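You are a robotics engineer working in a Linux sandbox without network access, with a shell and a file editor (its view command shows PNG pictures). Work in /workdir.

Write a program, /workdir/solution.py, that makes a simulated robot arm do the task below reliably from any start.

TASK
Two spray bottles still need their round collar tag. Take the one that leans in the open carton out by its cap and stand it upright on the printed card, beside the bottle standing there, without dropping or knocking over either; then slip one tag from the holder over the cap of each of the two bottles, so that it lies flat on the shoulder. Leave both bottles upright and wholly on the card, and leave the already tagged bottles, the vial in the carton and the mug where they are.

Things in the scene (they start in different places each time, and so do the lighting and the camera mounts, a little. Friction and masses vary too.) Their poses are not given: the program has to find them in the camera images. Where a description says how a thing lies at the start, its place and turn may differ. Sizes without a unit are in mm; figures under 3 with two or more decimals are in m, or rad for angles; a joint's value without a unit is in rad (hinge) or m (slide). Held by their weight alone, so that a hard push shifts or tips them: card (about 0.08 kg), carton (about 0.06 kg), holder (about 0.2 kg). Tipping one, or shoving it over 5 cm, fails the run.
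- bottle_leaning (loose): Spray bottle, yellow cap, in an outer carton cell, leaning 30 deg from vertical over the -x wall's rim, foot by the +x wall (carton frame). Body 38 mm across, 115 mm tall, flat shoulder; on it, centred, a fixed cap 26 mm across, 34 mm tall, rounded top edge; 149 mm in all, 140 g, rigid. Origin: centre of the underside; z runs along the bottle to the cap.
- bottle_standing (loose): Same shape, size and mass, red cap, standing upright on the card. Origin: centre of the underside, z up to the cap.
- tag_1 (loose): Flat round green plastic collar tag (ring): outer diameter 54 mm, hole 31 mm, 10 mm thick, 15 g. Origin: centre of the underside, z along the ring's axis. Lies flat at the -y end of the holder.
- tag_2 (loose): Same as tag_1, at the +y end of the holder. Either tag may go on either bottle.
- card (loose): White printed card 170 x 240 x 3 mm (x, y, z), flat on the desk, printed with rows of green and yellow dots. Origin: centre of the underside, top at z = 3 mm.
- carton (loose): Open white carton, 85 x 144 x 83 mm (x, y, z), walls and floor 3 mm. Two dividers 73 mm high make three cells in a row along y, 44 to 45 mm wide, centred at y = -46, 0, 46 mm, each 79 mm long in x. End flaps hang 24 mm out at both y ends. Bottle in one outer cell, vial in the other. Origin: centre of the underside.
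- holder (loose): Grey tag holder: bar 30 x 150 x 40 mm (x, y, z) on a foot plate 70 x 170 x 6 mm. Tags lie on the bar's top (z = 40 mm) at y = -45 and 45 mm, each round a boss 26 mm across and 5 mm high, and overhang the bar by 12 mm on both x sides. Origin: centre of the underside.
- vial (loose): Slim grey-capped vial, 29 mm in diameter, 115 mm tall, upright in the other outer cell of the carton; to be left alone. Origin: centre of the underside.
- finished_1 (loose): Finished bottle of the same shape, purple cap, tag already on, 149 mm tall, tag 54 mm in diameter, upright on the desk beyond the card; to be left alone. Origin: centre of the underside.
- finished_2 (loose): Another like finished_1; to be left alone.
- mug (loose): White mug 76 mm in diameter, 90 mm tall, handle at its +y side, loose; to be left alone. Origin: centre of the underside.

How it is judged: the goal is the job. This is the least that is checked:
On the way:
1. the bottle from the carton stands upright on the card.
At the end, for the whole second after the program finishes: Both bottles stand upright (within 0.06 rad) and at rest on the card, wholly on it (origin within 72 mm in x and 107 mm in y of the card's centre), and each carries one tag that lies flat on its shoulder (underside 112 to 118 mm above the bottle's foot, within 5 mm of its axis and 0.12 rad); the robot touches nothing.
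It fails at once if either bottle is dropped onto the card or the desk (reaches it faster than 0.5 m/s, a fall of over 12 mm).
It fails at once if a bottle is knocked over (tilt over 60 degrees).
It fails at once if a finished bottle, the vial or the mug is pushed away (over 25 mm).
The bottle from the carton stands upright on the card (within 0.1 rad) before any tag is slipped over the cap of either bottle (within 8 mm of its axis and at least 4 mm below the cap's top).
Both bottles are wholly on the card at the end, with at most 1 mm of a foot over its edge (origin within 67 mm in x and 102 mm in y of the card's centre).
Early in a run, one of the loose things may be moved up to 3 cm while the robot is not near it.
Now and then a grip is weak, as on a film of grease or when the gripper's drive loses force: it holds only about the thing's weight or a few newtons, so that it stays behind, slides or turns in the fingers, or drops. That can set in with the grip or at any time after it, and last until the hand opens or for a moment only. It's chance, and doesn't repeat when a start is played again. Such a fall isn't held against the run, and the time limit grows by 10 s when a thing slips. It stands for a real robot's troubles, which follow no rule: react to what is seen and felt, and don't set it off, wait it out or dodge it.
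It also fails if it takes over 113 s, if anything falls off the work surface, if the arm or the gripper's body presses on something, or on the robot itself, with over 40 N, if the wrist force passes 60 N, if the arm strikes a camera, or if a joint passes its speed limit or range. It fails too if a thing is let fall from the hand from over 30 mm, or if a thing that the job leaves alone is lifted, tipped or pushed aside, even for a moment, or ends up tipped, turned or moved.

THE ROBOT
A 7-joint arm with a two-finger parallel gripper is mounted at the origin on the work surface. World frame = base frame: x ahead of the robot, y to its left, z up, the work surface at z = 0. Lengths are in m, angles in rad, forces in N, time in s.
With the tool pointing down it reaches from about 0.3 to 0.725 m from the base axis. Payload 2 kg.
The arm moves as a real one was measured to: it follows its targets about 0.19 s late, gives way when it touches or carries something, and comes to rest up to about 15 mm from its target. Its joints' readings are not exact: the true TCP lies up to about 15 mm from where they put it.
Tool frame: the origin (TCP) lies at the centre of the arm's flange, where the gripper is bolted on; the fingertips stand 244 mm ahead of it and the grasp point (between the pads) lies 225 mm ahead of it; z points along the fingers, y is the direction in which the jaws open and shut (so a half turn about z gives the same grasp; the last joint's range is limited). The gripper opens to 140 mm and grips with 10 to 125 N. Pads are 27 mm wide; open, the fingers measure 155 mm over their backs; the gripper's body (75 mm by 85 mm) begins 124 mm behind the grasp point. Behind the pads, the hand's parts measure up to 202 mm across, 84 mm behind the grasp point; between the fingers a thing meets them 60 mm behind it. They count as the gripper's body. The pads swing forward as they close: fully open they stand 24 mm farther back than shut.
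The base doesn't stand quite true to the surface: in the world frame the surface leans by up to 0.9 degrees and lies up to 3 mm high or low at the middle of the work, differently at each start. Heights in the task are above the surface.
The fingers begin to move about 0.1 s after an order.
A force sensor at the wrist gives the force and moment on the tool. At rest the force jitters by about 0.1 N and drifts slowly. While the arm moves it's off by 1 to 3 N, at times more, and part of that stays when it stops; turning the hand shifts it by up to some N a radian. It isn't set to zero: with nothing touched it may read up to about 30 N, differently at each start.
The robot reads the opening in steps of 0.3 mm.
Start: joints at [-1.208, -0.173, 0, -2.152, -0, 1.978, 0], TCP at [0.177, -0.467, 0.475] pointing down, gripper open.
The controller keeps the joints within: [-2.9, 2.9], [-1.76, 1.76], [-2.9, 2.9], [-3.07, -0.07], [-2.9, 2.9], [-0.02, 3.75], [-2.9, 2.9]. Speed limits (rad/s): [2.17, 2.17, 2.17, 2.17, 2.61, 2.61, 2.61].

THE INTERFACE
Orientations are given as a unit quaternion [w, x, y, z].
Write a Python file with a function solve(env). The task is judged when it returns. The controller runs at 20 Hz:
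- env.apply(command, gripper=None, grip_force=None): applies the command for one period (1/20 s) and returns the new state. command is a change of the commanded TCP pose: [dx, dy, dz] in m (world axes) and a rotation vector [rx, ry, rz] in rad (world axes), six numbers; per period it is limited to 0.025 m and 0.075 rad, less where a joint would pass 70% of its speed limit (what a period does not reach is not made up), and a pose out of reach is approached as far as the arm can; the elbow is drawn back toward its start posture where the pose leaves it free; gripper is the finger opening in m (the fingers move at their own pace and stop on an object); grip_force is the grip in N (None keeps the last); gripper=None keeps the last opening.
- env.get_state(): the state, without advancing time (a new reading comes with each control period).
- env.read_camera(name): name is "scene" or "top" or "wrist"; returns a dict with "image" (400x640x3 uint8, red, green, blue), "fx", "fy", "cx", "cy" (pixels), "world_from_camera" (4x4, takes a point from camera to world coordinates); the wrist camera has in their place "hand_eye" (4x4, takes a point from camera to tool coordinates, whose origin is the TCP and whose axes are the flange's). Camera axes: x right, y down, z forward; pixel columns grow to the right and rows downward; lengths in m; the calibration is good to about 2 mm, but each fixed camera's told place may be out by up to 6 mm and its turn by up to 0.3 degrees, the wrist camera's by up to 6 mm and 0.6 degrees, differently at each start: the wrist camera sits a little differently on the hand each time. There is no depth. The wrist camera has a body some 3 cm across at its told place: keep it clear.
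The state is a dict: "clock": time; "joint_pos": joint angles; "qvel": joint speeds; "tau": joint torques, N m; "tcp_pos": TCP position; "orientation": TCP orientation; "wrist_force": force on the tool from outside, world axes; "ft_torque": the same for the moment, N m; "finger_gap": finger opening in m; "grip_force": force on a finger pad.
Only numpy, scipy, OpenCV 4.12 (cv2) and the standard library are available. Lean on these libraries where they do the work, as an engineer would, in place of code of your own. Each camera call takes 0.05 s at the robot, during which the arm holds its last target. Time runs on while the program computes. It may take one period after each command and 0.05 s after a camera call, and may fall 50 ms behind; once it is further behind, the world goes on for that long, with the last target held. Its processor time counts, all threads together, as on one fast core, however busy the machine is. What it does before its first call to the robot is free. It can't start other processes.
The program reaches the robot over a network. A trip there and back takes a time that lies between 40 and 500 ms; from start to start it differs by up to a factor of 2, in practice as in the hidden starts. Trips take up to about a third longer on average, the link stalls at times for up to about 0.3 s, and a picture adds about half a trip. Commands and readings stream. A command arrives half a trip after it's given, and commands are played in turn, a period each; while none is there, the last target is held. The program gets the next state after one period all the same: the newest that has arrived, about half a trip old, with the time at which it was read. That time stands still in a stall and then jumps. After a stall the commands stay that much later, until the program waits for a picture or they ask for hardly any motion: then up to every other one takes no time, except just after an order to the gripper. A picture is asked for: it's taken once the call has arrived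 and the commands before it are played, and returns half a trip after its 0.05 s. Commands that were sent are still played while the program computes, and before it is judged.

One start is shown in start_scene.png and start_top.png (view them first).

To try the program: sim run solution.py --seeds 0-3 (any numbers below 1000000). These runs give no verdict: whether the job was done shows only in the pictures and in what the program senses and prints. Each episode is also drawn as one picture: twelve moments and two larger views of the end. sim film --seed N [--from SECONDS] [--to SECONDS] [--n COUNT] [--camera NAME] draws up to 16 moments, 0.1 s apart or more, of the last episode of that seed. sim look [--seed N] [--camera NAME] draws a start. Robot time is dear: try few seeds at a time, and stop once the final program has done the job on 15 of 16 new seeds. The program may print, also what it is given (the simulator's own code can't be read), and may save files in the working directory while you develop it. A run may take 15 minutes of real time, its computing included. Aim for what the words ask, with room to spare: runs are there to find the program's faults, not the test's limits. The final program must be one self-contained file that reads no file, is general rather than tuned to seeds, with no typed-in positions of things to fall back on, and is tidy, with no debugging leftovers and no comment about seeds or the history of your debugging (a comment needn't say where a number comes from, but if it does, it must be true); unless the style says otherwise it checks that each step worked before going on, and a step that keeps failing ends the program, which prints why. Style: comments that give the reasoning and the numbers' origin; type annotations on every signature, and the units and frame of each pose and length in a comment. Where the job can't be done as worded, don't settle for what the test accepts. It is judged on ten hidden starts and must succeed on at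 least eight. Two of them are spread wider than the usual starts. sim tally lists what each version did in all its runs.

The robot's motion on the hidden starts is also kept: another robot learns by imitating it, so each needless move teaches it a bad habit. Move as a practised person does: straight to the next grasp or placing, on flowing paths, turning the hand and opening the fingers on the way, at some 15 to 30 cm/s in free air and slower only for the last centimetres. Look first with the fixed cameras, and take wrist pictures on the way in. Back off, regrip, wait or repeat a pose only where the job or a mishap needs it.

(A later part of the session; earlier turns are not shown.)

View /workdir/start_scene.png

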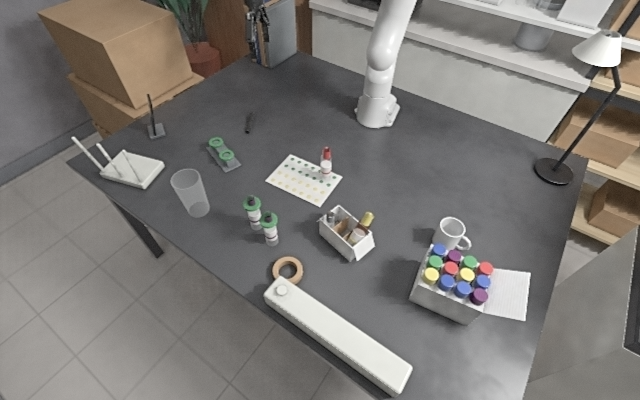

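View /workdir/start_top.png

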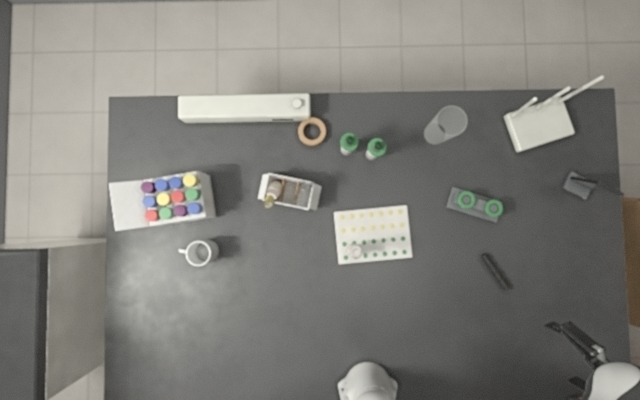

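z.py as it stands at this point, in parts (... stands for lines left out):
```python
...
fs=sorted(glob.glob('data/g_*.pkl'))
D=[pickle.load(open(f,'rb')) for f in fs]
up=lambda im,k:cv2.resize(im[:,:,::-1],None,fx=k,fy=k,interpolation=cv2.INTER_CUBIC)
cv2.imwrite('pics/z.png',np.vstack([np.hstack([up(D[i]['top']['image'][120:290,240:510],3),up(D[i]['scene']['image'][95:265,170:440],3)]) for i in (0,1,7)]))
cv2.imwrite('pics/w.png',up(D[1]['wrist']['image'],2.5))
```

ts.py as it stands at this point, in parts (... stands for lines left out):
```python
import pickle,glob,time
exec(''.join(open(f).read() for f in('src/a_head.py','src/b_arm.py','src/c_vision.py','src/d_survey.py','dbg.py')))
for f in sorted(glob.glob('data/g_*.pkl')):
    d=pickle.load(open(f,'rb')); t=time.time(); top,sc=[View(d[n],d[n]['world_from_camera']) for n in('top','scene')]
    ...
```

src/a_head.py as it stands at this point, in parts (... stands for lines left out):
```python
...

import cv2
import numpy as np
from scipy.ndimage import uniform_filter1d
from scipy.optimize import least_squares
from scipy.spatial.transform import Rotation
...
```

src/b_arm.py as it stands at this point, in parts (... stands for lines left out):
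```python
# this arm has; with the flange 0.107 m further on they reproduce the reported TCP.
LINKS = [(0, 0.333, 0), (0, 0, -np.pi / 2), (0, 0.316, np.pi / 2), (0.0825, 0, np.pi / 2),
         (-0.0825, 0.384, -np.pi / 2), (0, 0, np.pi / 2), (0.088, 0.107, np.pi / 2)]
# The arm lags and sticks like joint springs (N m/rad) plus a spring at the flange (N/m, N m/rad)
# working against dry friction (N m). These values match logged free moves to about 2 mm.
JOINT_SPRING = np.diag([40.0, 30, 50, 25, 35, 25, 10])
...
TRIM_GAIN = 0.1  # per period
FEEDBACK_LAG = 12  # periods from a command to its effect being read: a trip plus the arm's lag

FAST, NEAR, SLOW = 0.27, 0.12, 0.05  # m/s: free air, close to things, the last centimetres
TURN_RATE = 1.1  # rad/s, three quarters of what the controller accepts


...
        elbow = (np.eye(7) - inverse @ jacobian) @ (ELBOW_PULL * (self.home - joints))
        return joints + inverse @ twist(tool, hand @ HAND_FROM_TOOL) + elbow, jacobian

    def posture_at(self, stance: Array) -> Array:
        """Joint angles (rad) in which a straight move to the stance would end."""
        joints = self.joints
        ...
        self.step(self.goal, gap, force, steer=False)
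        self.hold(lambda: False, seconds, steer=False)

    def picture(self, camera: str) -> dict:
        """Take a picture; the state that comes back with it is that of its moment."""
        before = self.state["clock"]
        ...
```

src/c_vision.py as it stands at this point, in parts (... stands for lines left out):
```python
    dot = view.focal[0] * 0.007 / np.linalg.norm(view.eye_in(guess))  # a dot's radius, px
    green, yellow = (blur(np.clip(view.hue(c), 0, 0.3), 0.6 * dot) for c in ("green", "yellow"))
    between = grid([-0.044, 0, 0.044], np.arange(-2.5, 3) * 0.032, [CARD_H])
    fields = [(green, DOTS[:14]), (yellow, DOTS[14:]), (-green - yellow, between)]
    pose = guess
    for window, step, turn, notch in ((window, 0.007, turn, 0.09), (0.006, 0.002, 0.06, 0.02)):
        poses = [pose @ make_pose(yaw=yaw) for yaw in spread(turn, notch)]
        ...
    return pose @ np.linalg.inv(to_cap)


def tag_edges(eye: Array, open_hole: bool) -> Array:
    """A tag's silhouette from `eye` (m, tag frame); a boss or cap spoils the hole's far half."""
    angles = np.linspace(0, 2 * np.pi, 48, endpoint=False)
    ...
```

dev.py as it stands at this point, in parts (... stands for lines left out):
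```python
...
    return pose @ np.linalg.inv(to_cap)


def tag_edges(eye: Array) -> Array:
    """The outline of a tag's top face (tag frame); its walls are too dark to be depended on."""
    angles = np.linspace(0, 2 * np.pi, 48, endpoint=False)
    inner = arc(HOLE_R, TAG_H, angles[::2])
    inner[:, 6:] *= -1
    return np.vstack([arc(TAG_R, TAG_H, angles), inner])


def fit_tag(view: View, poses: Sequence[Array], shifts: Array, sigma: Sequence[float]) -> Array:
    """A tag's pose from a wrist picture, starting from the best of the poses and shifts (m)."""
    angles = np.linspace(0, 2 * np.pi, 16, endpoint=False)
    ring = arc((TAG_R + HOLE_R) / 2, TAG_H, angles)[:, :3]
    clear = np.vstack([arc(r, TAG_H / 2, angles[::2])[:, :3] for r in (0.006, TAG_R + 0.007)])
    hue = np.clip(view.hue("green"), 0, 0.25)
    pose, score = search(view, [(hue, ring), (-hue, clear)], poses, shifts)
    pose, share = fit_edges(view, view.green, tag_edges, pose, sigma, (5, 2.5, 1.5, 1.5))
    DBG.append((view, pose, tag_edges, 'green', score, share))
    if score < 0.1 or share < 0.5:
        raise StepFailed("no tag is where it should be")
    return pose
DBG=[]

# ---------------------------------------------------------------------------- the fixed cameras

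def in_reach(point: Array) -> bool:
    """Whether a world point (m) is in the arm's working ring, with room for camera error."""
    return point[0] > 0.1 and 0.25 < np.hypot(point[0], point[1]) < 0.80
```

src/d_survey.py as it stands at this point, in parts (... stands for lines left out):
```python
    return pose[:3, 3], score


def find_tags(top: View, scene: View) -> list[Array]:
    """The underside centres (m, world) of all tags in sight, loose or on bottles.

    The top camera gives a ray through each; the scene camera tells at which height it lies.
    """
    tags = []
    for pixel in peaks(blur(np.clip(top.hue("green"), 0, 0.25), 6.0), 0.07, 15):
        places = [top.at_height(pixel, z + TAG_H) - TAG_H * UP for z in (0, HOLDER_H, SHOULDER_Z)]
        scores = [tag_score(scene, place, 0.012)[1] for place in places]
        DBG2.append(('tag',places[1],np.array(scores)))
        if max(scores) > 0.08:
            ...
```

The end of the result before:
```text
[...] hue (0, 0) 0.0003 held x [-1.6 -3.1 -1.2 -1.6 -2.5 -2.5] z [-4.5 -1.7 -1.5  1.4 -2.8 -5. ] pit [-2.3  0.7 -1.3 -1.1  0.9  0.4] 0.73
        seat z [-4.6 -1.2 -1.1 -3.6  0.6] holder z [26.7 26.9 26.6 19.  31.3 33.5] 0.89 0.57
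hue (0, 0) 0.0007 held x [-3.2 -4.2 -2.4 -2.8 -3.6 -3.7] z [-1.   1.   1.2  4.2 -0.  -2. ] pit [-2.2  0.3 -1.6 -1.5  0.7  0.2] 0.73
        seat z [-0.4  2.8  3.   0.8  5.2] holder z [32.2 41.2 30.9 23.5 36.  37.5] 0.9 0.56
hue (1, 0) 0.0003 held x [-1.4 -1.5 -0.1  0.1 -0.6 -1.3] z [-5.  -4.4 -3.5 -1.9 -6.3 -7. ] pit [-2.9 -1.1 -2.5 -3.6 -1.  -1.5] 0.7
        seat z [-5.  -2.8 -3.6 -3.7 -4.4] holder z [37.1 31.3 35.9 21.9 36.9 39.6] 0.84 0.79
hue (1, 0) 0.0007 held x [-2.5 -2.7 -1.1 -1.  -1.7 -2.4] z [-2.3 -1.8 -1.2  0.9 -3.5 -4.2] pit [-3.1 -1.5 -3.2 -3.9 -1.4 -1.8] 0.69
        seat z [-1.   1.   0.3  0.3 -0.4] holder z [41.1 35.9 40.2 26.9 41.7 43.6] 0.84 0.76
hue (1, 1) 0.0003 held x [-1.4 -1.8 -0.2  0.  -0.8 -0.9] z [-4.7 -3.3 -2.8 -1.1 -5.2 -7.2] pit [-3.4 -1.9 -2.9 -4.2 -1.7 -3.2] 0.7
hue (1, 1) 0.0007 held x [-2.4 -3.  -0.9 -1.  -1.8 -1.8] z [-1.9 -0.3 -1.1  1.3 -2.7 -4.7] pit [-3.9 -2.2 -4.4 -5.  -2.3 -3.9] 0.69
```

```bash
cd /workdir; cat > pf.py <<'E'
exec(open('lib.py').read())
import kin
S=[]
for f,L,C in list(logs())[-int(sys.argv[1]):]:
    A=[l[3] for l in L if l[0]=='a']; t=np.array([s['clock'] for s in A]); F=np.array([s['wrist_force'] for s in A]); H=np.array([hand_of(s)[:3,3] for s in A])
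    S.append((f+' Fz(blue) z gap grip',t,[F[:,2]-F[0,2],(H[:,2]-.15)*60,np.array([s['finger_gap'] for s in A])*100-8,np.array([s['grip_force'] for s in A])/10-8],8))
    v=np.array([np.linalg.norm((kinematics(s['joint_pos'])[1]@s['qvel'])[:3]) for s in A]); S.append(('speed',t,[v-.2],.2))
kin.plot(S,'pics/z.png',h=260)
E
python3 pf.py 3
```

View /workdir/pics/z.png

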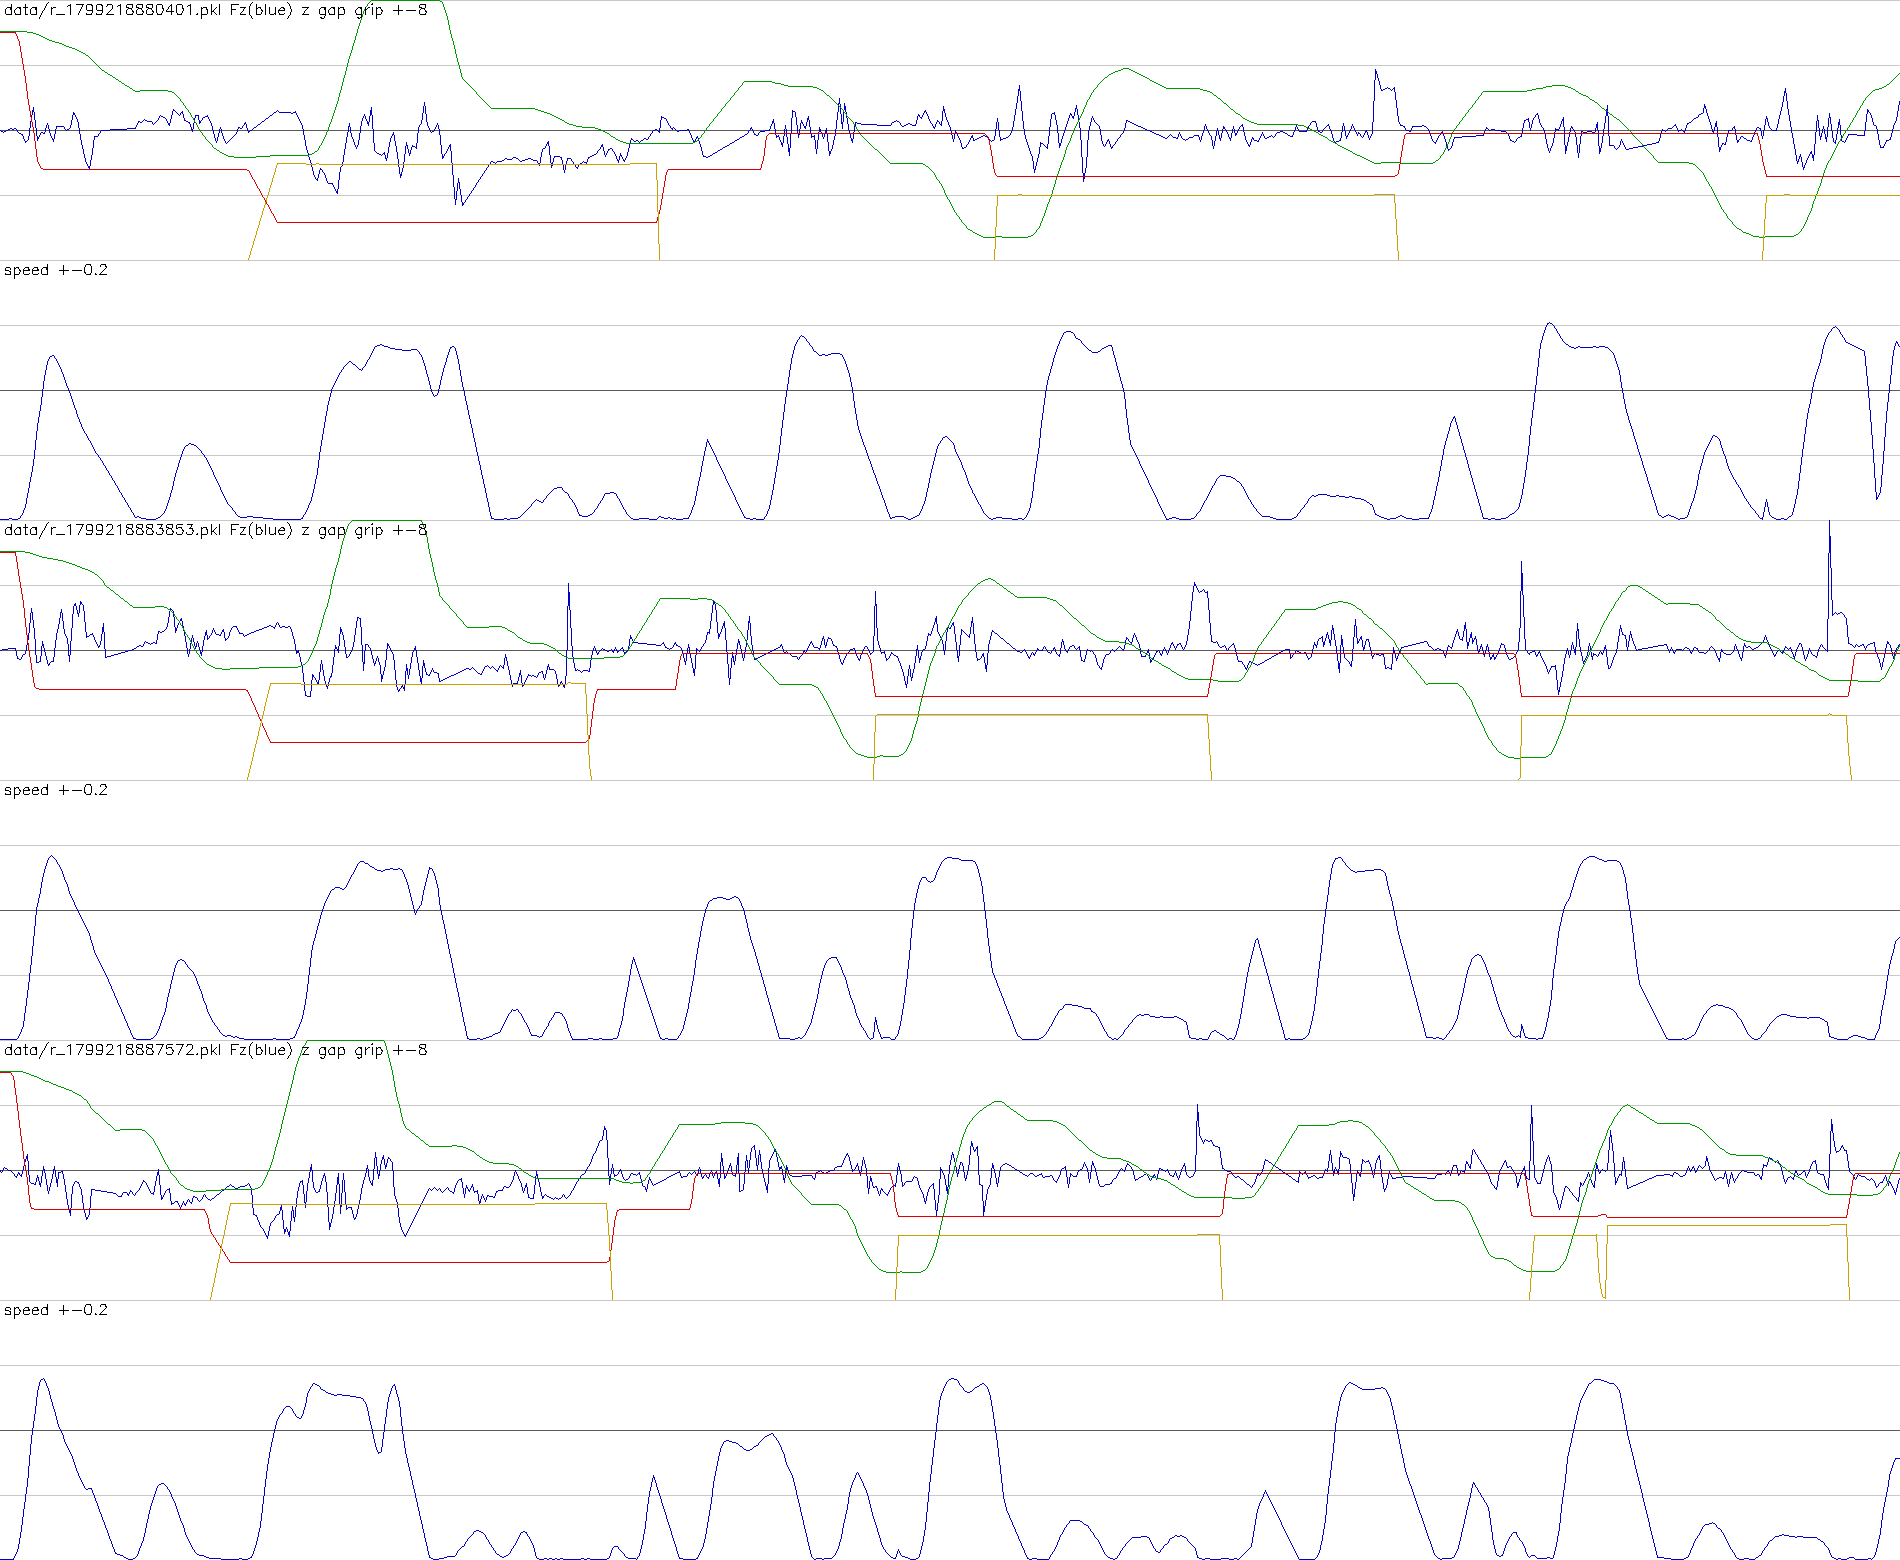

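```bash
cd /workdir; python3 - <<'E'
s=open('src/a_head.py').read()
s=s.replace("from scipy.ndimage","from scipy.interpolate import CubicHermiteSpline\nfrom scipy.ndimage")
open('src/a_head.py','w').write(s)

s=open('src/b_arm.py').read()
a=s.index('    def posture_at'); b=s.index('    def step(')
s=s[:a]+'''    def can_reach(self, stances: Sequence[Array]) -> bool:
        """Whether straight moves through the stances keep all joints well inside their range."""
        joints, start = self.joints, self.goal
        for end in stances:
            for stance in np.linspace(start, end, 15)[1:]:
                joints, _ = self.solve_joints(joints, pose_of(stance))
                if np.any(joints < JOINT_LOW) or np.any(joints > JOINT_HIGH):
                    return False
            start = end
        return True

'''+s[b:]
s=s.replace('''# The arm lags and sticks''','''# rad: the controller's limits less about 0.12; the elbow also stays 0.2 short of straight (-0.47).
JOINT_LOW = np.array([-2.78, -1.64, -2.78, -2.96, -2.78, 0.1, -2.78])
JOINT_HIGH = np.array([2.78, 1.64, 2.78, -0.67, 2.78, 3.63, 2.78])
# The arm lags and sticks''')
s=s.replace('''
FAST, NEAR''','''PICTURE_AGE = 0.13  # s before the state that comes with it; found from the card's dots in motion

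FAST, NEAR''')
a=s.index('    def move('); b=s.index('    def hold(')
s=s[:a]+'''    def plan(self, legs: Sequence[tuple[Array, float]]) -> Array:
        """One stance per period that flows through (stance, speed m/s) legs, corners rounded."""
        stances, times = [self.goal], [0.0]
        for stance, speed in legs:
            change = stance - stances[-1]
            # The flange swings round the grasp point when the hand tilts, so it sets the pace too.
            flange = twist(*(pose_of(s) @ HAND_FROM_TOOL for s in (stances[-1], stance)))[:3]
            times.append(times[-1] + max(np.linalg.norm(change[:3]) / speed,
                                         np.linalg.norm(flange) / FAST,
                                         np.linalg.norm(change[3:]) / TURN_RATE, 0.001))
            stances.append(stance)
        # Two running means (0.35 s and 0.15 s) ease the ends and cut corners by 2 cm at most.
        clock = np.arange(-3, np.ceil(times[-1] / PERIOD) + 5) * PERIOD
        path = np.column_stack([np.interp(clock, times, axis) for axis in np.transpose(stances)])
        for width in (7, 3):
            path = uniform_filter1d(path, width, axis=0, mode="nearest")
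        return path

    def follow(self, path: Array, gap: float | None = None, steer: bool = True,
               stop: Callable[[], bool] | None = None) -> bool:
        """Play a path, setting the fingers' opening (m) on the way; False if `stop` ended it."""
        for index, stance in enumerate(path):
            self.step(stance, gap if index == 0 else None, steer=steer)
            if stop is not None and stop():
                return False
        return True

    def move(self, legs: Sequence[tuple[Array, float]], gap: float | None = None) -> None:
        """Plan and play a free move."""
        self.follow(self.plan(legs), gap)

'''+s[b:]
a=s.index('    def picture(')
s=s[:a]+'''    def picture(self, camera: str) -> tuple[dict, Array]:
        """A picture, and the hand's world pose at its moment (the arm is still coasting then)."""
        before = self.state
        shot = self.env.read_camera(camera)
        after = self.state = self.env.get_state()
        span = max(after["clock"] - before["clock"], PICTURE_AGE)
        self.trail.extend([self.trail[-1]] * round(span / PERIOD))
        joints = CubicHermiteSpline([0, span], [before["joint_pos"], after["joint_pos"]],
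                                    [before["qvel"], after["qvel"]])(span - PICTURE_AGE)
        return shot, kinematics(joints)[0] @ TOOL_FROM_HAND

'''
open('src/b_arm.py','w').write(s)

s=open('src/c_vision.py').read()
a=s.index('def tag_edges'); b=s.index('DBG=[]')
s=s[:a]+'''def tag_edges(eye: Array) -> Array:
    """A tag's silhouette from `eye` (m, tag frame), less the hole's far half, often in shadow."""
    angles = np.linspace(0, 2 * np.pi, 48, endpoint=False)
    toward = np.cos(angles) * eye[0] + np.sin(angles) * eye[1]
    # Where the outer wall faces the camera, the green reaches down to the underside. The ring
    # is a bevelled polygon: with these allowances, tags on a shoulder measure their true height.
    outer = arc(TAG_R - 0.0007, np.where(toward > TAG_R, 0.0005, TAG_H - 0.0005), angles)
    inner = arc(HOLE_R - 0.0003, TAG_H - 0.0005, angles[toward > 0])
    inner[:, 6:] *= -1
    return np.vstack([outer, inner])


def fit_tag(view: View, poses: Sequence[Array], shifts: Array, sigma: Sequence[float]) -> Array:
    """A tag's pose from a wrist picture, starting from the best of the poses and shifts (m)."""
    angles = np.linspace(0, 2 * np.pi, 16, endpoint=False)
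    ring = np.vstack([arc(r, TAG_H / 2, angles)[:, :3] for r in (HOLE_R + 0.002, TAG_R - 0.002)])
    clear = np.vstack([arc(r, TAG_H / 2, angles)[:, :3] for r in (HOLE_R - 0.005, TAG_R + 0.004)])
    hue = np.clip(view.hue("green"), 0, 0.25)
    pose, score = search(view, [(hue, ring), (-hue, clear)], poses, shifts)
    pose, share = fit_edges(view, view.green, tag_edges, pose, sigma, (5, 2.5, 1.5, 1.5))
    DBG.append((view, pose, tag_edges, 'green', score, share))
    if score < 0.1 or share < 0.4:
        raise StepFailed("no tag is where it should be")
    return pose
'''+s[b:]
s=s.replace('''    fields = [(green, DOTS[:14]), (yellow, DOTS[14:]), (-green - yellow, between)]
''','''    # The dots repeat every 32 mm; the paper at both ends tells which column is which.
    ends = grid(spread(0.066, 0.022), [-0.111, 0.111], [CARD_H])
    paper = 0.1 * np.minimum(view.grey / (1.5 * np.median(view.grey[::8, ::8])), 1)
    fields = [(green, DOTS[:14]), (yellow, DOTS[14:]), (-green - yellow, between),
              (paper - 0.1, ends)]
''')
open('src/c_vision.py','w').write(s)

s=open('src/d_survey.py').read()
s=s.replace('''        places = [top.at_height(pixel, z + TAG_H) - TAG_H * UP for z in (0, HOLDER_H, SHOULDER_Z)]
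''','''        places = [top.at_height(pixel, z + TAG_H) - TAG_H * UP for z in (low, SHOULDER_Z)]
''').replace("def find_tags(top: View, scene: View)","def find_tags(top: View, scene: View, low: float)").replace("    The top camera gives a ray through each; the scene camera tells at which height it lies.","    The top camera gives a ray through each; the scene camera tells whether it lies on a\n    shoulder or at about the height `low` (m).").replace("tag_score(scene, place, 0.012)","tag_score(scene, place, 0.021)")
open('src/d_survey.py','w').write(s)
E
python3 - <<'E'
s=open('/workdir/src/e_job.py').read()
a=s.index('# ---------------------------------------------------------------------------- the job')
s=s[:a]+'''# ---------------------------------------------------------------------------- the job

CAP_OPEN, TAG_OPEN = 0.056, 0.074  # m: 15 and 10 mm of room on each side
CAP_GRIP, TAG_GRIP = 60.0, 40.0  # N
CAP_GRASP_Z = 0.139  # m, bottle frame: the fingertips stay 5 mm above the shoulder
TAG_GRASP_Z = 0.007  # m, tag frame: the fingertips reach 10 mm below the tag
LOOK_FROM = 0.07  # m short of a grasp, where the wrist picture is taken
TRIES = 4  # failures of one step that end the program


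class Job:
    """What is known of the scene, and the steps that change it."""

    def __init__(self, env: Any) -> None:
        self.arm = Arm(env)
        top, scene = self.fixed_view("top"), self.fixed_view("scene")
        self.wrist_mount = calibrate_wrist(self.arm.picture("wrist")[0], self.arm.gap)  # hand frame
        self.card, red_foot = find_card(top, scene)  # world pose
        self.carton, self.cell = find_carton(top, scene)  # world pose; y in the carton frame, m
        self.feet = {"red": self.on_card(red_foot)}  # bottles on the card by cap: m, card frame
        tags = find_tags(top, scene, HOLDER_H)
        self.finished = [tag for tag in tags if tag[2] > 2 * HOLDER_H]  # m, world
        self.loose = [tag for tag in tags if tag[2] < 2 * HOLDER_H and in_reach(tag)]  # m, world
        if len(self.loose) != 2:
            raise StepFailed(f"{len(self.loose)} loose tags are in sight instead of 2")
        along = self.loose[1] - self.loose[0]
        self.holder_yaw = np.arctan2(along[1], along[0])  # of the bar's long axis, world
        self.held = np.eye(4)  # pose in the hand frame of whatever was gripped last

    # ------------------------------------------------------------------ looking

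    def fixed_view(self, name: str) -> View:
        """A picture from the scene or top camera."""
        shot, _ = self.arm.picture(name)
        return View(shot, shot["world_from_camera"])

    def wrist_view(self) -> tuple[View, Array]:
        """A wrist picture, placed in the world by the joint readings, and the hand's pose then."""
        shot, hand = self.arm.picture("wrist")
        return View(shot, hand @ self.wrist_mount), hand

    def on_card(self, point: Array) -> Array:
        """The point of the card's top (m, card frame) under a world point."""
        return np.r_[transform(np.linalg.inv(self.card), point)[:2], CARD_H]

    def bottle(self, colour: str) -> Array:
        """World pose of a bottle that stands on the card."""
        return self.card @ make_pose(self.feet[colour])

    def measure_bottle(self, view: View, colour: str, window: float) -> None:
        """Place a standing bottle on the card, which must have been fitted in the same view."""
        pose = fit_bottle(view, colour, [self.bottle(colour)], grid(*[spread(window, 0.0015)] * 2),
                          (0.005, 0.005, 0.0003, 0.002, 0.002, 0.01))
        self.feet[colour] = self.on_card(transform(pose, CAP_MID_Z * UP))
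        print('  foot',colour,self.feet[colour]*1e3,fmt(self.card))

    def look_again(self) -> None:
        """Follow up to 3 cm of movement of the card, bottles and tags in a scene picture."""
        scene = self.fixed_view("scene")
        was = self.bottle("red")[:3, 3] + CAP_MID_Z * UP
        caps = [cap for cap in cap_places(scene, "red", was[2]) if np.linalg.norm(cap - was) < 0.05]
        card, score = search_card(scene, self.card, 0.042, 0.1)
        if score > 0.06:
            self.card = card
        self.feet["red"] = self.on_card(caps[0] if caps else was)
        for tags in (self.finished, self.loose):
            found = [tag_score(scene, tag, 0.036) for tag in tags]
            tags[:] = [new if score > 0.1 else old for old, (new, score) in zip(tags, found)]

    def bottles(self, but: str = "") -> list[Obstacle]:
        """All upright bottles as obstacles, as wide as their tags, except the named one."""
        places = self.finished + [self.bottle(c)[:3, 3] for c in self.feet if c != but]
        return [Obstacle(place[:2], TAG_R, CARD_H + CAP_TOP_Z) for place in places]

    def obstacles(self) -> list[Obstacle]:
        """Everything that a move may have to pass over."""
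        cells = [transform(self.carton, (0, y, 0))[:2] for y in (self.cell, -self.cell)]
        return [*self.bottles(), Obstacle(cells[0], 0.05, CARTON_H),
                Obstacle(cells[1], 0.05, WALL + 0.115),  # the vial's cell
                *(Obstacle(tag[:2], 0.045, HOLDER_H + TAG_H) for tag in self.loose)]

    # ------------------------------------------------------------------ shared moves

    def arch(self, start: Array, end: Array, hang: float) -> list[tuple[Array, float]]:
        """Legs at free-air speed over all obstacles; `hang` (m) as for route()."""
        return [(stance, FAST) for stance in route(start, end, self.obstacles(), hang)]

    def look_at(self, grasp: Array, gap: float) -> View:
        """Come in towards a grasp stance, opening to `gap` (m), and take a picture on the way."""
        way = self.arch(self.arm.goal, backed(grasp, LOOK_FROM + 0.03), tip_reach(0))
        self.arm.move([*way, (backed(grasp, LOOK_FROM), NEAR)], gap)
        return self.wrist_view()[0]

    def close_in(self, grasp: Array, force: float) -> None:
        """Line up with a grasp stance, move in along the fingers and shut them with `force` (N)."""
        arm = self.arm
        free = arm.state["wrist_force"]
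        path = arm.plan([(backed(grasp, 0.045), NEAR), (backed(grasp, 0.012), NEAR), (grasp, SLOW)])
        if not arm.follow(path, stop=lambda: np.linalg.norm(arm.state["wrist_force"] - free) > 12):
            raise StepFailed("the hand met something on the way in")
        arm.hold(lambda: np.linalg.norm(arm.off_path()) < 0.002, 1.0)
        print('  grasp',arm.state['clock'],arm.off_path()*1e3)
        arm.set_fingers(0.0, force, 0.2)

    def holds(self, width: float) -> bool:
        """Whether the fingers are stopped by a thing of the width (m); they read 3 mm less."""
        return width - 0.008 < self.arm.gap < width + 0.004

    def carry(self, path: Array, width: float) -> None:
        """Move with a thing of the width (m) in the fingers; they shut further if it is lost."""
        if not self.arm.follow(path, stop=lambda: self.arm.gap < width - 0.008):
            raise StepFailed("it slipped out of the fingers")

    def set_down(self, path: Array, width: float) -> None:
        """Play a path that ends 3 mm beyond where the load should touch, until it is felt to."""
        arm = self.arm
        seat, free = path[-1, 2] + 0.003, arm.state["wrist_force"][2]

        def stopped(force: float) -> bool:
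            return arm.state["wrist_force"][2] - free > force or not self.holds(width)

        # In slow moves the force is off by about 1 N; in contact the arm gives 1 mm per N.
        arm.follow(path[path[:, 2] > seat + 0.01], stop=lambda: stopped(5))
        if not stopped(5):
            arm.follow(path[path[:, 2] <= seat + 0.01], steer=False, stop=lambda: stopped(5))
        if not arm.hold(lambda: stopped(1.5) and arm.hand[2, 3] < seat + 0.006, 0.7, steer=False):
            print('  creeping')
            if not stopped(1.5):
                arm.follow(arm.plan([(raised(arm.goal, -0.02), 0.015)]), steer=False,
                           stop=lambda: stopped(2))
        print('  set down',arm.state['clock'],(arm.hand[:3,3]-np.r_[path[-1,:2],seat])*1e3,arm.state['wrist_force'][2]-free)
        if not self.holds(width):
            raise StepFailed("it slipped out of the fingers")
        if arm.hand[2, 3] > seat + 0.015:
            raise StepFailed("it met something on the way down")

    def let_go(self, gap: float, rise: float) -> View:
        """Open to `gap` (m), draw back by `rise` (m) and take a picture of the card from there."""
        self.arm.set_fingers(gap, None, 0.2)
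        self.arm.move([(backed(self.arm.goal, 0.03), NEAR), (backed(self.arm.goal, rise), 0.2)])
        view, _ = self.wrist_view()
        self.card = fit_card(view, self.card, 0.014)
        return view

    def survey(self) -> tuple[View, View]:
        """After a mishap: draw the hand towards the base, out of the fixed cameras' way, and look."""
        arm = self.arm
        clear = raised(arm.goal, max(0.23 - arm.goal[2], 0))
        parked = np.r_[0.31 * clear[:2] / np.linalg.norm(clear[:2]), 0.26, clear[3], 0, 0]
        arm.move([(clear, 0.2), (parked, FAST)], TAG_OPEN)
        return self.fixed_view("top"), self.fixed_view("scene")

    # ------------------------------------------------------------------ the leaning bottle

    def cap_grasp(self, bottle: Array) -> Array:
        """The stance for gripping the cap: along the bottle, unless that overfolds the elbow."""
        for less in np.linspace(0, LEAN, 7):
            grasp = stance_of(bottle @ make_pose(CAP_GRASP_Z * UP, pitch=less))
            if self.arm.can_reach([backed(grasp, LOOK_FROM), grasp]):
                return grasp
        raise StepFailed("the bottle is out of reach")

    def grip_bottle(self) -> None:
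        """Grip the cap of the bottle in the carton."""
        view = self.look_at(self.cap_grasp(self.carton @ leaning_bottle(self.cell)), CAP_OPEN)
        self.carton = fit_carton(view, self.carton)
        bottle = fit_bottle(view, "yellow", [self.carton @ leaning_bottle(self.cell)],
                            grid(*[spread(0.01, 0.001)] * 2), (0.004, 0.004, 0.001, 0.03, 0.02, 0.01))
        print('  cap',fmt(self.carton),fmt(np.linalg.inv(self.carton)@bottle@make_pose(CAP_MID_Z*UP)))
        grasp = self.cap_grasp(bottle)
        self.close_in(grasp, CAP_GRIP)
        self.held = np.linalg.inv(pose_of(grasp)) @ bottle

    def choose_spot(self, near: Array) -> Array:
        """A place for the second bottle (m, card frame), if possible near a world point (m)."""
        # The foot may reach to 67 and 102 mm from the card's middle; this leaves 20 mm to spare.
        spots = grid(spread(0.045, 0.005), spread(0.08, 0.005), [CARD_H])
        places = transform(self.card, spots)
        apart = np.linalg.norm(spots - self.feet["red"], axis=1)
        # 90 mm leaves the open fingers 17 mm from the other bottle's tag, however they are turned.
        cost = np.abs(apart - 0.09) + 5 * np.maximum(0.09 - apart, 0)
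        for tag in self.finished:
            cost += 5 * np.maximum(0.11 - np.linalg.norm(places[:, :2] - tag[:2], axis=1), 0)
        # Side by side across the hand, the wrist camera sees the red cap past the fingers.
        heading = np.array([np.cos(self.arm.goal[3]), np.sin(self.arm.goal[3]), 0])
        cost += 0.5 * np.abs((self.bottle("red")[:3, 3] - places) @ heading + 0.01)
        cost += 0.1 * np.linalg.norm(places - near, axis=1) + 0.25 * np.linalg.norm(spots, axis=1)
        return spots[cost.argmin()]

    def stand_bottle(self) -> None:
        """Carry the gripped bottle to the card, stand it there and see that it stands."""
        arm = self.arm
        self.look_again()  # costs little: the fingers are still shutting
        spot, yaw = self.choose_spot(arm.goal[:3]), arm.goal[3]

        def above(height: float) -> Array:
            return holding(self.card @ make_pose(spot + height * UP), yaw, self.held)

        # Between the bottle's axis and the vertical, it rubs neither the rim nor the far wall.
        out = backed(raised(arm.goal, 0.065), 0.04)
        self.carry(arm.plan([(raised(arm.goal, 0.015), NEAR), (out, 0.2),
                             *self.arch(out, above(0.06), CAP_GRASP_Z), (above(0.035), NEAR)]),
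                   2 * CAP_R)
        view, hand = self.wrist_view()
        self.held = np.linalg.inv(hand) @ fit_bottle(view, "yellow", [hand @ self.held], grid(spread(0.008, 0.001), [0]),
                                                (0.004, 0.001, 0.002, 0.01, 0.05, 0.01))
        print('  held1',fmt(self.held@make_pose(CAP_MID_Z*UP)))
        rough, self.card = self.card, fit_card(view, self.card, 0.056)
        # The offset between the fixed cameras and the arm holds for the other things too.
        offset = self.card[:3, 3] - rough[:3, 3]
        if np.linalg.norm(offset) < 0.03:
            self.finished, self.loose = ([t + offset for t in ts] for ts in (self.finished, self.loose))
        self.measure_bottle(view, "red", 0.036)
        if np.linalg.norm(spot - self.feet["red"]) < 0.08:
            spot = self.choose_spot(arm.goal[:3])
        self.set_down(arm.plan([(above(0.02), 0.08), (above(-0.003), SLOW)]), 2 * CAP_R)
        view = self.let_go(CAP_OPEN, 0.06)
        self.feet["yellow"] = spot
        print('  spot',spot*1e3)
        self.measure_bottle(view, "yellow", 0.015)
        self.measure_bottle(view, "red", 0.006)

    # ------------------------------------------------------------------ the tags

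    def slip_yaw(self, colour: str, start: float) -> tuple[float, float]:
        """The hand's yaw for tagging a bottle, near the yaw `start`, and a cost in rad."""
        foot = self.bottle(colour)[:3, 3]
        dots = transform(self.card, DOTS) - foot
        dots = dots[np.linalg.norm(dots, axis=1) > 0.028]  # the bottle hides the nearest
        others = self.bottles(but=colour)

        def cost(yaw: float) -> float:
            # Only dots on the camera's side of the bottle are not behind tag and fingers.
            in_sight = np.sum(dots[:, :2] @ [np.cos(yaw), np.sin(yaw)] < 0.005)
            room = finger_room(foot, yaw, others, TAG_OPEN / 2 + PAD_THICK)
            return abs(yaw - start) + 0.5 * max(10 - in_sight, 0) + 100 * max(0.015 - room, 0)

        # The last joint stands at about the place's bearing less the yaw, and ends at +-2.9.
        bearing = np.arctan2(foot[1], foot[0])
        yaw = min((y for y in start + spread(np.pi, 0.2) if abs(y - bearing) < 2.5), key=cost)
        return yaw, cost(yaw)

    def pick_yaw(self, tag: Array, colour: str) -> float:
        """The hand's yaw for taking a tag (m, world): jaws across the bar, within 20 degrees."""
        bottles = self.bottles()

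        def cost(yaw: float) -> float:
            # The fingers' links, level with the bottles' caps, are 0.18 m wide at this opening.
            room = finger_room(tag, yaw, bottles, 0.09)
            skew = abs(wrap(2 * (yaw - self.holder_yaw))) / 2
            return (0.5 * abs(yaw - self.arm.goal[3]) + self.slip_yaw(colour, yaw)[1] + 2 * skew
                    + 100 * max(0.025 - room, 0))

        yaws = np.add.outer(self.holder_yaw + np.arange(-1, 2) * np.pi, spread(0.34, 0.17)).ravel()
        return min(yaws[np.abs(yaws - np.arctan2(tag[1], tag[0])) < 2.5], key=cost)

    def grip_tag(self, colour: str) -> None:
        """Grip the first of the loose tags, for the bottle with that cap."""
        place = self.loose[0]
        yaw = self.pick_yaw(place, colour)
        view = self.look_at(np.r_[place + TAG_GRASP_Z * UP, yaw, 0, 0], TAG_OPEN)
        level = self.card.copy()
        level[:3, 3] = place
        tag = fit_tag(view, [level], grid(spread(0.044, 0.002), spread(0.044, 0.002)),
                      (0.01, 0.01, 0.015, 0.01, 0.01, 0.01))
        print('  tag',fmt(tag),place*1e3,np.degrees(yaw))
        self.loose[0] = tag[:3, 3]
        self.held = make_pose(-TAG_GRASP_Z * UP)
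        self.close_in(holding(tag, yaw, self.held), TAG_GRIP)

    def slip_tag(self, colour: str) -> None:
        """Carry the gripped tag to a bottle, slip it on and see that it lies on the shoulder."""
        arm = self.arm
        yaw, _ = self.slip_yaw(colour, arm.goal[3])

        def at(z: float) -> Array:
            """The stance that has the tag's underside on the bottle's axis at z (m, bottle frame)."""
            return holding(self.bottle(colour) @ make_pose(z * UP), yaw, self.held)

        lifted = raised(arm.goal, 0.03)  # clear of the boss and the other tag
        self.carry(arm.plan([(raised(arm.goal, 0.008), SLOW), (lifted, 0.2),
                             *self.arch(lifted, at(CAP_TOP_Z + 0.065), tip_reach(0)),
                             (at(CAP_TOP_Z + 0.042), 0.08)]), 2 * TAG_R)
        view, hand = self.wrist_view()
        self.held = np.linalg.inv(hand) @ fit_tag(view, [hand @ self.held], grid(spread(0.012, 0.001), [0]),
                                             (0.005, 0.001, 0.003, 0.01, 0.015, 0.01))
        self.card = fit_card(view, self.card, 0.014)
        print('  held',fmt(self.held),arm.gap,fmt(self.card),(at(0)-arm.goal)[:2]*1e3,np.degrees(yaw))
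        path = arm.plan([(at(CAP_TOP_Z + 0.028), SLOW), (at(SHOULDER_Z - 0.003), 0.04)])
        # The hole leaves 2.5 mm all round: go on past the cap's top only when well within that.
        entry = at(CAP_TOP_Z + 0.004)
        self.carry(path[path[:, 2] > entry[2]], 2 * TAG_R)
        t0=arm.state['clock']
        ok=arm.hold(lambda: np.linalg.norm(arm.hand[:2, 3] - entry[:2]) < 0.0014, 2.0)
        print('  aligned',ok,t0,arm.state['clock']-t0,(arm.hand[:3,3]-entry[:3])*1e3)
        self.set_down(path[path[:, 2] <= entry[2]], 2 * TAG_R)
        view = self.let_go(TAG_OPEN, 0.075)
        tag = fit_tag(view, [self.bottle(colour) @ make_pose(SHOULDER_Z * UP)],
                      grid(*[spread(0.01, 0.001)] * 2), (0.005, 0.005, 0.02, 0.05, 0.05, 0.01))
        print('  seated',fmt(np.linalg.inv(self.bottle(colour))@tag),arm.state['clock'])

    def run(self) -> None:
        """Do the whole job."""
        self.grip_bottle()
        self.stand_bottle()
        holder = np.mean(self.loose, axis=0)
        self.loose.sort(key=lambda tag: np.linalg.norm(tag - self.card[:3, 3]))
        for colour in sorted(self.feet, key=lambda c: -np.linalg.norm(self.bottle(c)[:3, 3] - holder)):
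            self.grip_tag(colour)
            self.slip_tag(colour)
            del self.loose[0]


def solve(env: Any) -> None:
    """Run the job; if a step keeps failing, say why and stop."""
    try:
        Job(env).run()
    except StepFailed as failure:
        print(f"Stopped: {failure}.")
'''
s=s.replace('''def route(''','''def holding(thing: Array, yaw: float, held: Array) -> Array:
    """The stance, near `yaw`, that has a round thing at a world pose (`held`: in the hand frame).

    The thing's turn on its own z axis is free, and is spent on getting the yaw.
    """
    heading = thing[:3, :3].T @ [np.cos(yaw), np.sin(yaw), 0]
    stance = stance_of(thing @ make_pose(yaw=np.arctan2(heading[1], heading[0])) @ np.linalg.inv(held))
    stance[3] = yaw + wrap(stance[3] - yaw)
    return stance


def route(''',1)
open('/workdir/src/e_job.py','w').write(s)
E
cd /workdir; cat >> devtail.py <<'E'
        A=[l[3] for l in env.log if l[0]=='a']; shut=0; weak=[]
        for l in env.log:
            if l[0]=='a':
                if l[2] is not None: shut=1 if l[2]==0 else 0; t0=l[3]['clock']
                if shut and l[3]['clock']>t0+.9 and l[3]['grip_force']<25: weak.append((round(l[3]['clock'],2),round(l[3]['grip_force'],1),round(l[3]['finger_gap']*1e3,1)))
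        if weak: print('WEAK',len(weak),weak[::max(1,len(weak)//8)])
E
sh build.sh; mkdir -p old; mv data/r_* old/; sim run dev.py --seeds 2-7 | grep -v "drawn"; sim tally | tail -2
```

```text
seed 2: ran (38.48 s, 0.74 s of it while the program computed)
  peaks (forces smoothed over 0.04 s; joint_speed as a share of its limit): {'wrist_N': 6.0, 'joint_speed': 0.5}
  printed:
      cap [ 455.6 -356.7   -5.8  -21.4   -0.2   -0. ] [-42.9 -45.5 126.6   0.  -30.3   1.1]
      grasp 4.95 [ 0.37  1.57 -0.1 ]
      held1 [ 0.2 -0.6 -9.8 -0.   0.3 -0.5]
      foot red [-22.43   1.32   3.  ] [ 582.1 -111.    -1.4   -6.2   -1.1   -0.3]
      creeping
      set down 12.2167 [-1.06 -3.52 -3.64] 2.519663364351416
      spot [20. 80.  3.]
      foot yellow [20.08 73.75  3.  ] [ 581.9 -110.7    0.1   -6.2   -1.2   -0.1]
      foot red [-22.29   1.46   3.  ] [ 581.9 -110.7    0.1   -6.2   -1.2   -0.1]
      tag [509.5 118.1  39.8  -6.2  -0.9  -0.5] [516.99 111.63  38.59] -97.56606784933169
      grasp 17.3 [-1.19  0.98 -0.03]
      held [ -0.3  -0.3 -10.1  -0.   -0.8   0.4] 0.050876 [ 583.1 -113.1   -1.7   -6.1   -1.4   -0.4] [ 5.2  -3.69] -97.5731215991701
      aligned True 21.1583 0.0 [-0.37 -0.18 18.18]
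      set down 22.75 [-0.25  0.45 -1.92] 3.0932680088554783
      seated [  1.6  -0.6 116.8   0.    0.3   3.6] 24.2417
      tag [518.8 205.8  42.3  -6.2  -1.5   0.2] [522.48 198.17  38.59] 82.43393215066831
      grasp 29.4917 [-1.4  -0.73 -0.04]
      held [  3.3  -0.2 -11.6   0.   -2.1  -0.2] 0.050244 [ 582.2 -112.3   -1.1   -6.1   -0.9   -0.3] [ 3.64 -4.66] 82.44125180305892
      aligned True 33.3417 0.5082999999999984 [0.72 1.1  1.94]
      set down 35.4 [-0.07  0.14 -0.12] 4.478146358996735
      seated [  1.6   0.1 115.4   0.    0.4   5.8] 36.9917
    LOG data/r_1799219423073.pkl
    WEAK 2 [(30.89, 1.3, 52.5), (30.94, 1.2, 52.5)]
seed 3: ran (35.77 s, 0.63 s of it while the program computed)
  peaks (forces smoothed over 0.04 s; joint_speed as a share of its limit): {'wrist_N': 4.78, 'joint_speed': 0.49}
  printed:
      cap [ 639.9 -235.7    2.5   -1.7   -1.1   -0.4] [-43.1  47.1 126.3  -0.  -31.5   0.1]
      grasp 5.8333 [-1.49  0.15 -0.96]
      held1 [ -0.7  -0.2 -10.8  -0.    0.4  -0.4]
      foot red [-14.67   0.92   3.  ] [521.8  93.   -4.2   0.9  -2.   -1. ]
      creeping
      set down 11.925 [-0.54 -0.94 -2.06] 2.055497146433555
      spot [ 25. -80.   3.]
      foot yellow [ 23.34 -82.09   3.  ] [522.1  92.8  -4.    0.9  -2.1  -1. ]
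      foot red [-14.27   1.03   3.  ] [522.1  92.8  -4.    0.9  -2.1  -1. ]
      tag [673.  150.2  40.    0.9  -2.1  -1.6] [676.35 148.43  35.84] -80.26733741680845
      grasp 17.4 [-0.85  1.79 -0.08]
      held [-1.  -0.  -7.5 -0.  -0.2  0.1] 0.050876 [518.8  91.1  -3.8   0.9  -1.4  -0.9] [ 4.09 -5.73] -80.32949373972063
      aligned True 21.05 0.0 [-0.08  0.74 20.59]
      set down 22.5833 [-0.08  0.67 -0.64] 2.4641595880242724
      seated [ -0.1  -1.9 114.4   0.   -0.5  -1.4] 24.1417
      tag [662.5 240.4  40.    0.9  -1.6  -1.5] [661.46 238.23  35.84] -80.26733741680845
      grasp 27.4583 [ 0.43  1.55 -0.03]
      held [-2.5  0.  -7.9  0.  -0.6  0. ] 0.050876 [519.4  92.7  -2.4   0.8  -1.6  -0.7] [ 4.43 -4.91] -80.3080710717416
      aligned True 31.1417 0.0 [ 0.11  1.29 20.22]
      set down 32.6833 [-0.15  0.32 -0.87] 7.5060088739242685
      seated [ -0.5  -2.2 115.9   0.    0.6   1.1] 34.2833
    LOG data/r_1799219411668.pkl
seed 4: ran (35.98 s, 0.58 s of it while the program computed)
  peaks (forces smoothed over 0.04 s; joint_speed as a share of its limit): {'wrist_N': 5.4, 'joint_speed': 0.49}
  printed:
      cap [ 542.9 -205.2   12.5  -24.4    0.4   -1.2] [-44.1 -46.  126.6   0.  -31.5  -0.5]
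      grasp 4.8167 [ 0.57 -0.2   0.44]
      held1 [  2.4  -0.4 -15.    0.   -0.2   0.2]
      foot red [ 29.08 -32.7    3.  ] [522.4  83.    5.3  -5.7  -1.   -1. ]
      set down 10.4333 [-0.12 -0.62 -1.55] 3.0975544764048912
      spot [45. 60.  3.]
      foot yellow [44.26 60.48  3.  ] [523.1  82.6   5.6  -5.8  -0.6  -0.8]
      foot red [ 27.81 -32.8    3.  ] [523.1  82.6   5.6  -5.8  -0.6  -0.8]
      tag [571.3 284.   43.7  -5.8  -0.6  -1.3] [579.97 282.26  45.29] -87.30205335332121
      grasp 15.1667 [-1.76  0.27 -0.02]
      held [-0.9 -0.1 -9.8 -0.  -1.   0.1] 0.050876 [519.8  80.1   4.8  -5.8  -0.3  -1.1] [-1.16 -6.35] -87.31249384401436
      aligned True 18.95 0.0 [-0.14  0.21 18.32]
      creeping
      set down 21.6917 [ 0.25  0.44 -2.57] 2.2833154327216993
      seated [  1.5  -0.9 115.9  -0.   -0.6   0.6] 23.175
      tag [562.6 375.1  45.5  -5.8  -0.1  -1. ] [569.72 369.6   45.29] -87.30205335332121
      grasp 26.5417 [ 0.09  1.34 -0.02]
      held [  0.7  -0.  -11.2  -0.   -1.1   0.1] 0.050559999999999994 [522.4  81.2   5.9  -5.8  -0.6  -1.1] [ 2.16 -2.74] -52.92461102052611
      aligned True 30.0667 0.0 [-0.24  0.9  18.  ]
      creeping
      set down 32.8167 [ 0.17  0.77 -2.36] 2.2424447208417098
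      seated [  1.9  -0.7 115.4  -0.    2.5  -1.1] 34.5
    LOG data/r_1799219412828.pkl
seed 5: ran (43.35 s, 0.62 s of it while the program computed)
  peaks (forces smoothed over 0.04 s; joint_speed as a share of its limit): {'wrist_N': 5.77, 'joint_speed': 0.49}
  printed:
      cap [552.1 209.3   3.6 -14.9  -0.3   1.2] [-43.   46.1 126.4   0.  -31.    0. ]
      grasp 7.525 [-0.61 -1.24 -0.97]
      held1 [  1.2  -1.  -10.4  -0.   -0.4  -0.3]
      foot red [-25.51  29.74   3.  ] [648.1 -11.4   0.2  -3.6  -1.   -0.3]
      creeping
      set down 14.8667 [-0.1  -2.44 -4.28] 6.29638650443122
      spot [-35. -60.   3.]
      foot yellow [-34.9  -64.25   3.  ] [648.3 -11.2   3.   -3.6  -1.   -0.3]
      foot red [-25.78  29.69   3.  ] [648.3 -11.2   3.   -3.6  -1.   -0.3]
      tag [ 407.7 -243.8   36.3   -3.6   -0.3   -1.2] [ 424.16 -208.88   40.22] -103.41875121487435
      grasp 20.4667 [-0.03  1.38 -0.08]
      held [ 0.2 -0.8 -8.5 -0.  -1.3 -0.1] 0.050876 [650.9  -9.7   1.7  -3.7  -1.3  -0.1] [6.7  0.01] -103.42755227223832
      aligned True 24.7667 0.4750000000000014 [ 0.87 -0.95  4.26]
      creeping
      set down 28.1417 [-0.13  0.01 -2.06] 2.23755072529483
      seated [  0.2  -0.9 115.5  -0.    0.5   0.4] 29.8333
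      tag [ 386.4 -331.4   35.6   -3.5   -0.6   -1.3] [ 404.04 -293.24   40.22] -103.41875121487435
      grasp 33.9083 [-0.6   0.8  -0.03]
      held [ 1.5 -0.7 -8.3  0.  -0.2 -0.6] 0.050876 [648.8 -11.5  -0.7  -3.7  -0.8  -0.3] [ 4.9  -2.84] -103.43502361577356
      aligned True 38.2583 0.0 [-0.49 -0.13 28.67]
      set down 40.025 [-0.25  0.06 -1.53] 2.4820294990493488
      seated [ -0.3  -0.9 115.3   0.    1.5  -0.4] 41.8167
    LOG data/r_1799219422885.pkl
seed 6: ran (40.3 s, 0.53 s of it while the program computed)
  peaks (forces smoothed over 0.04 s; joint_speed as a share of its limit): {'wrist_N': 5.21, 'joint_speed': 0.41}
  printed:
      cap [664.4 257.9   9.2  -8.3   0.5  -0.8] [-42.5 -48.  124.8  -0.  -31.3   1.5]
      grasp 7.7583 [ 0.06 -1.49 -1.27]
      held1 [  0.7  -0.3 -11.5   0.    0.2  -0.3]
      foot red [ 15.89 -63.23   3.  ] [450.5   3.    5.   -1.8  -0.6  -0.9]
      creeping
      set down 14.425 [ 0.19  2.85 -2.57] 2.4517433420585446
      spot [40. 30.  3.]
      foot yellow [41.51 31.3   3.  ] [450.2   2.3   5.6  -1.9  -0.7  -0.9]
      foot red [ 15.88 -63.31   3.  ] [450.2   2.3   5.6  -1.9  -0.7  -0.9]
      tag [ 612.5 -184.2   41.2   -1.9   -1.    -1.4] [ 628.95 -175.68   44.97] -44.575208824105566
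      grasp 19.5583 [0.87 0.43 0.  ]
      held [ 0.1 -0.3 -8.3  0.  -1.1 -0. ] 0.050876 [448.7   1.4   4.1  -2.   -0.2  -1. ] [ 0.85 -3.93] -44.564073957773736
      aligned True 23.6833 0.0 [ 0.03 -1.12 23.03]
      set down 25.325 [-0.04  1.   -1.56] 3.8247438007353867
      seated [  0.5  -1.  114.7   0.   -1.   -2.5] 27.05
      tag [ 674.6 -249.3   43.1   -1.9   -0.5   -1.3] [ 693.79 -239.57   44.97] -44.575208824105566
      grasp 30.825 [1.63 0.23 0.01]
      held [-0.7 -0.3 -9.5 -0.  -1.  -0. ] 0.050559999999999994 [447.3   0.4   2.   -1.9  -0.3  -1.3] [-0.81 -4.62] -44.56252602390595
      aligned True 34.9167 0.6165999999999983 [-0.03 -1.27  0.63]
      set down 37.0833 [-0.08  0.9  -0.15] 8.03424528443075
      seated [  1.7  -1.6 113.7   0.2  -4.2  -5.6] 38.775
    LOG data/r_1799219502429.pkl
seed 7: ran (38.44 s, 0.64 s of it while the program computed)
  peaks (forces smoothed over 0.04 s; joint_speed as a share of its limit): {'wrist_N': 5.96, 'joint_speed': 0.45}
  printed:
      cap [ 519.  -310.6    0.6  -12.2   -0.5   -0.5] [-43.  -45.4 126.2   0.  -30.8  -0.3]
      grasp 4.6583 [-1.05  1.36 -0.81]
      held1 [ -1.   -0.2 -13.2  -0.   -0.    0.1]
      foot red [27.68 79.35  3.  ] [639.3 -63.7   0.1  -3.8  -1.7  -0.3]
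      set down 10.3833 [-0.41 -2.44 -2.29] 1.5861575499630196
      spot [ 20. -15.   3.]
      foot yellow [ 19.37 -18.3    3.  ] [639.2 -64.4  -3.4  -3.8  -1.3  -0.4]
      foot red [27.34 79.21  3.  ] [639.2 -64.4  -3.4  -3.8  -1.3  -0.4]
      tag [512.6 325.   44.9  -3.8  -1.5  -0.6] [517.07 314.85  40.09] -67.29688936748846
      grasp 15.7 [-1.25 -0.44 -0.03]
      held [ -2.2  -0.  -11.   -0.   -1.1   0.4] 0.050559999999999994 [638.3 -66.2   0.3  -3.8  -1.   -0.5] [ 4.47 -5.54] -67.31991595928548
      aligned True 19.9333 0.05000000000000071 [-1.12 -0.35 13.71]
      creeping
      set down 22.7417 [ 1.01  1.31 -1.7 ] 2.496729290471333
      seated [ -0.    2.  115.1   0.   -1.3  -1.3] 24.1917
      tag [478.9 409.   44.8  -3.8  -1.4  -1. ] [480.18 395.86  40.09] -67.29688936748846
      grasp 28.2917 [1.02 0.16 0.02]
      held [ -3.1   0.  -10.3  -0.   -0.4   0.4] 0.050559999999999994 [641.3 -64.5   2.2  -3.8  -1.9  -0.4] [10.04 -3.08] -32.941811548852584
      aligned True 32.5417 0.10829999999999984 [-0.71  0.86 13.56]
      creeping
      set down 35.5333 [ 0.96  1.15 -2.01] 2.153765232423658
      seated [ -0.2   1.4 115.9   0.1   4.7   1.6] 37.0083
    LOG data/r_1799219501176.pkl
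6 run
version 4, dev.py: 6 runs, on seeds 2-7; peak wrist force 6 N, highest fall 0 mm, largest shift of a thing to be left alone 2 mm
The program as it stands hasn't run.
```

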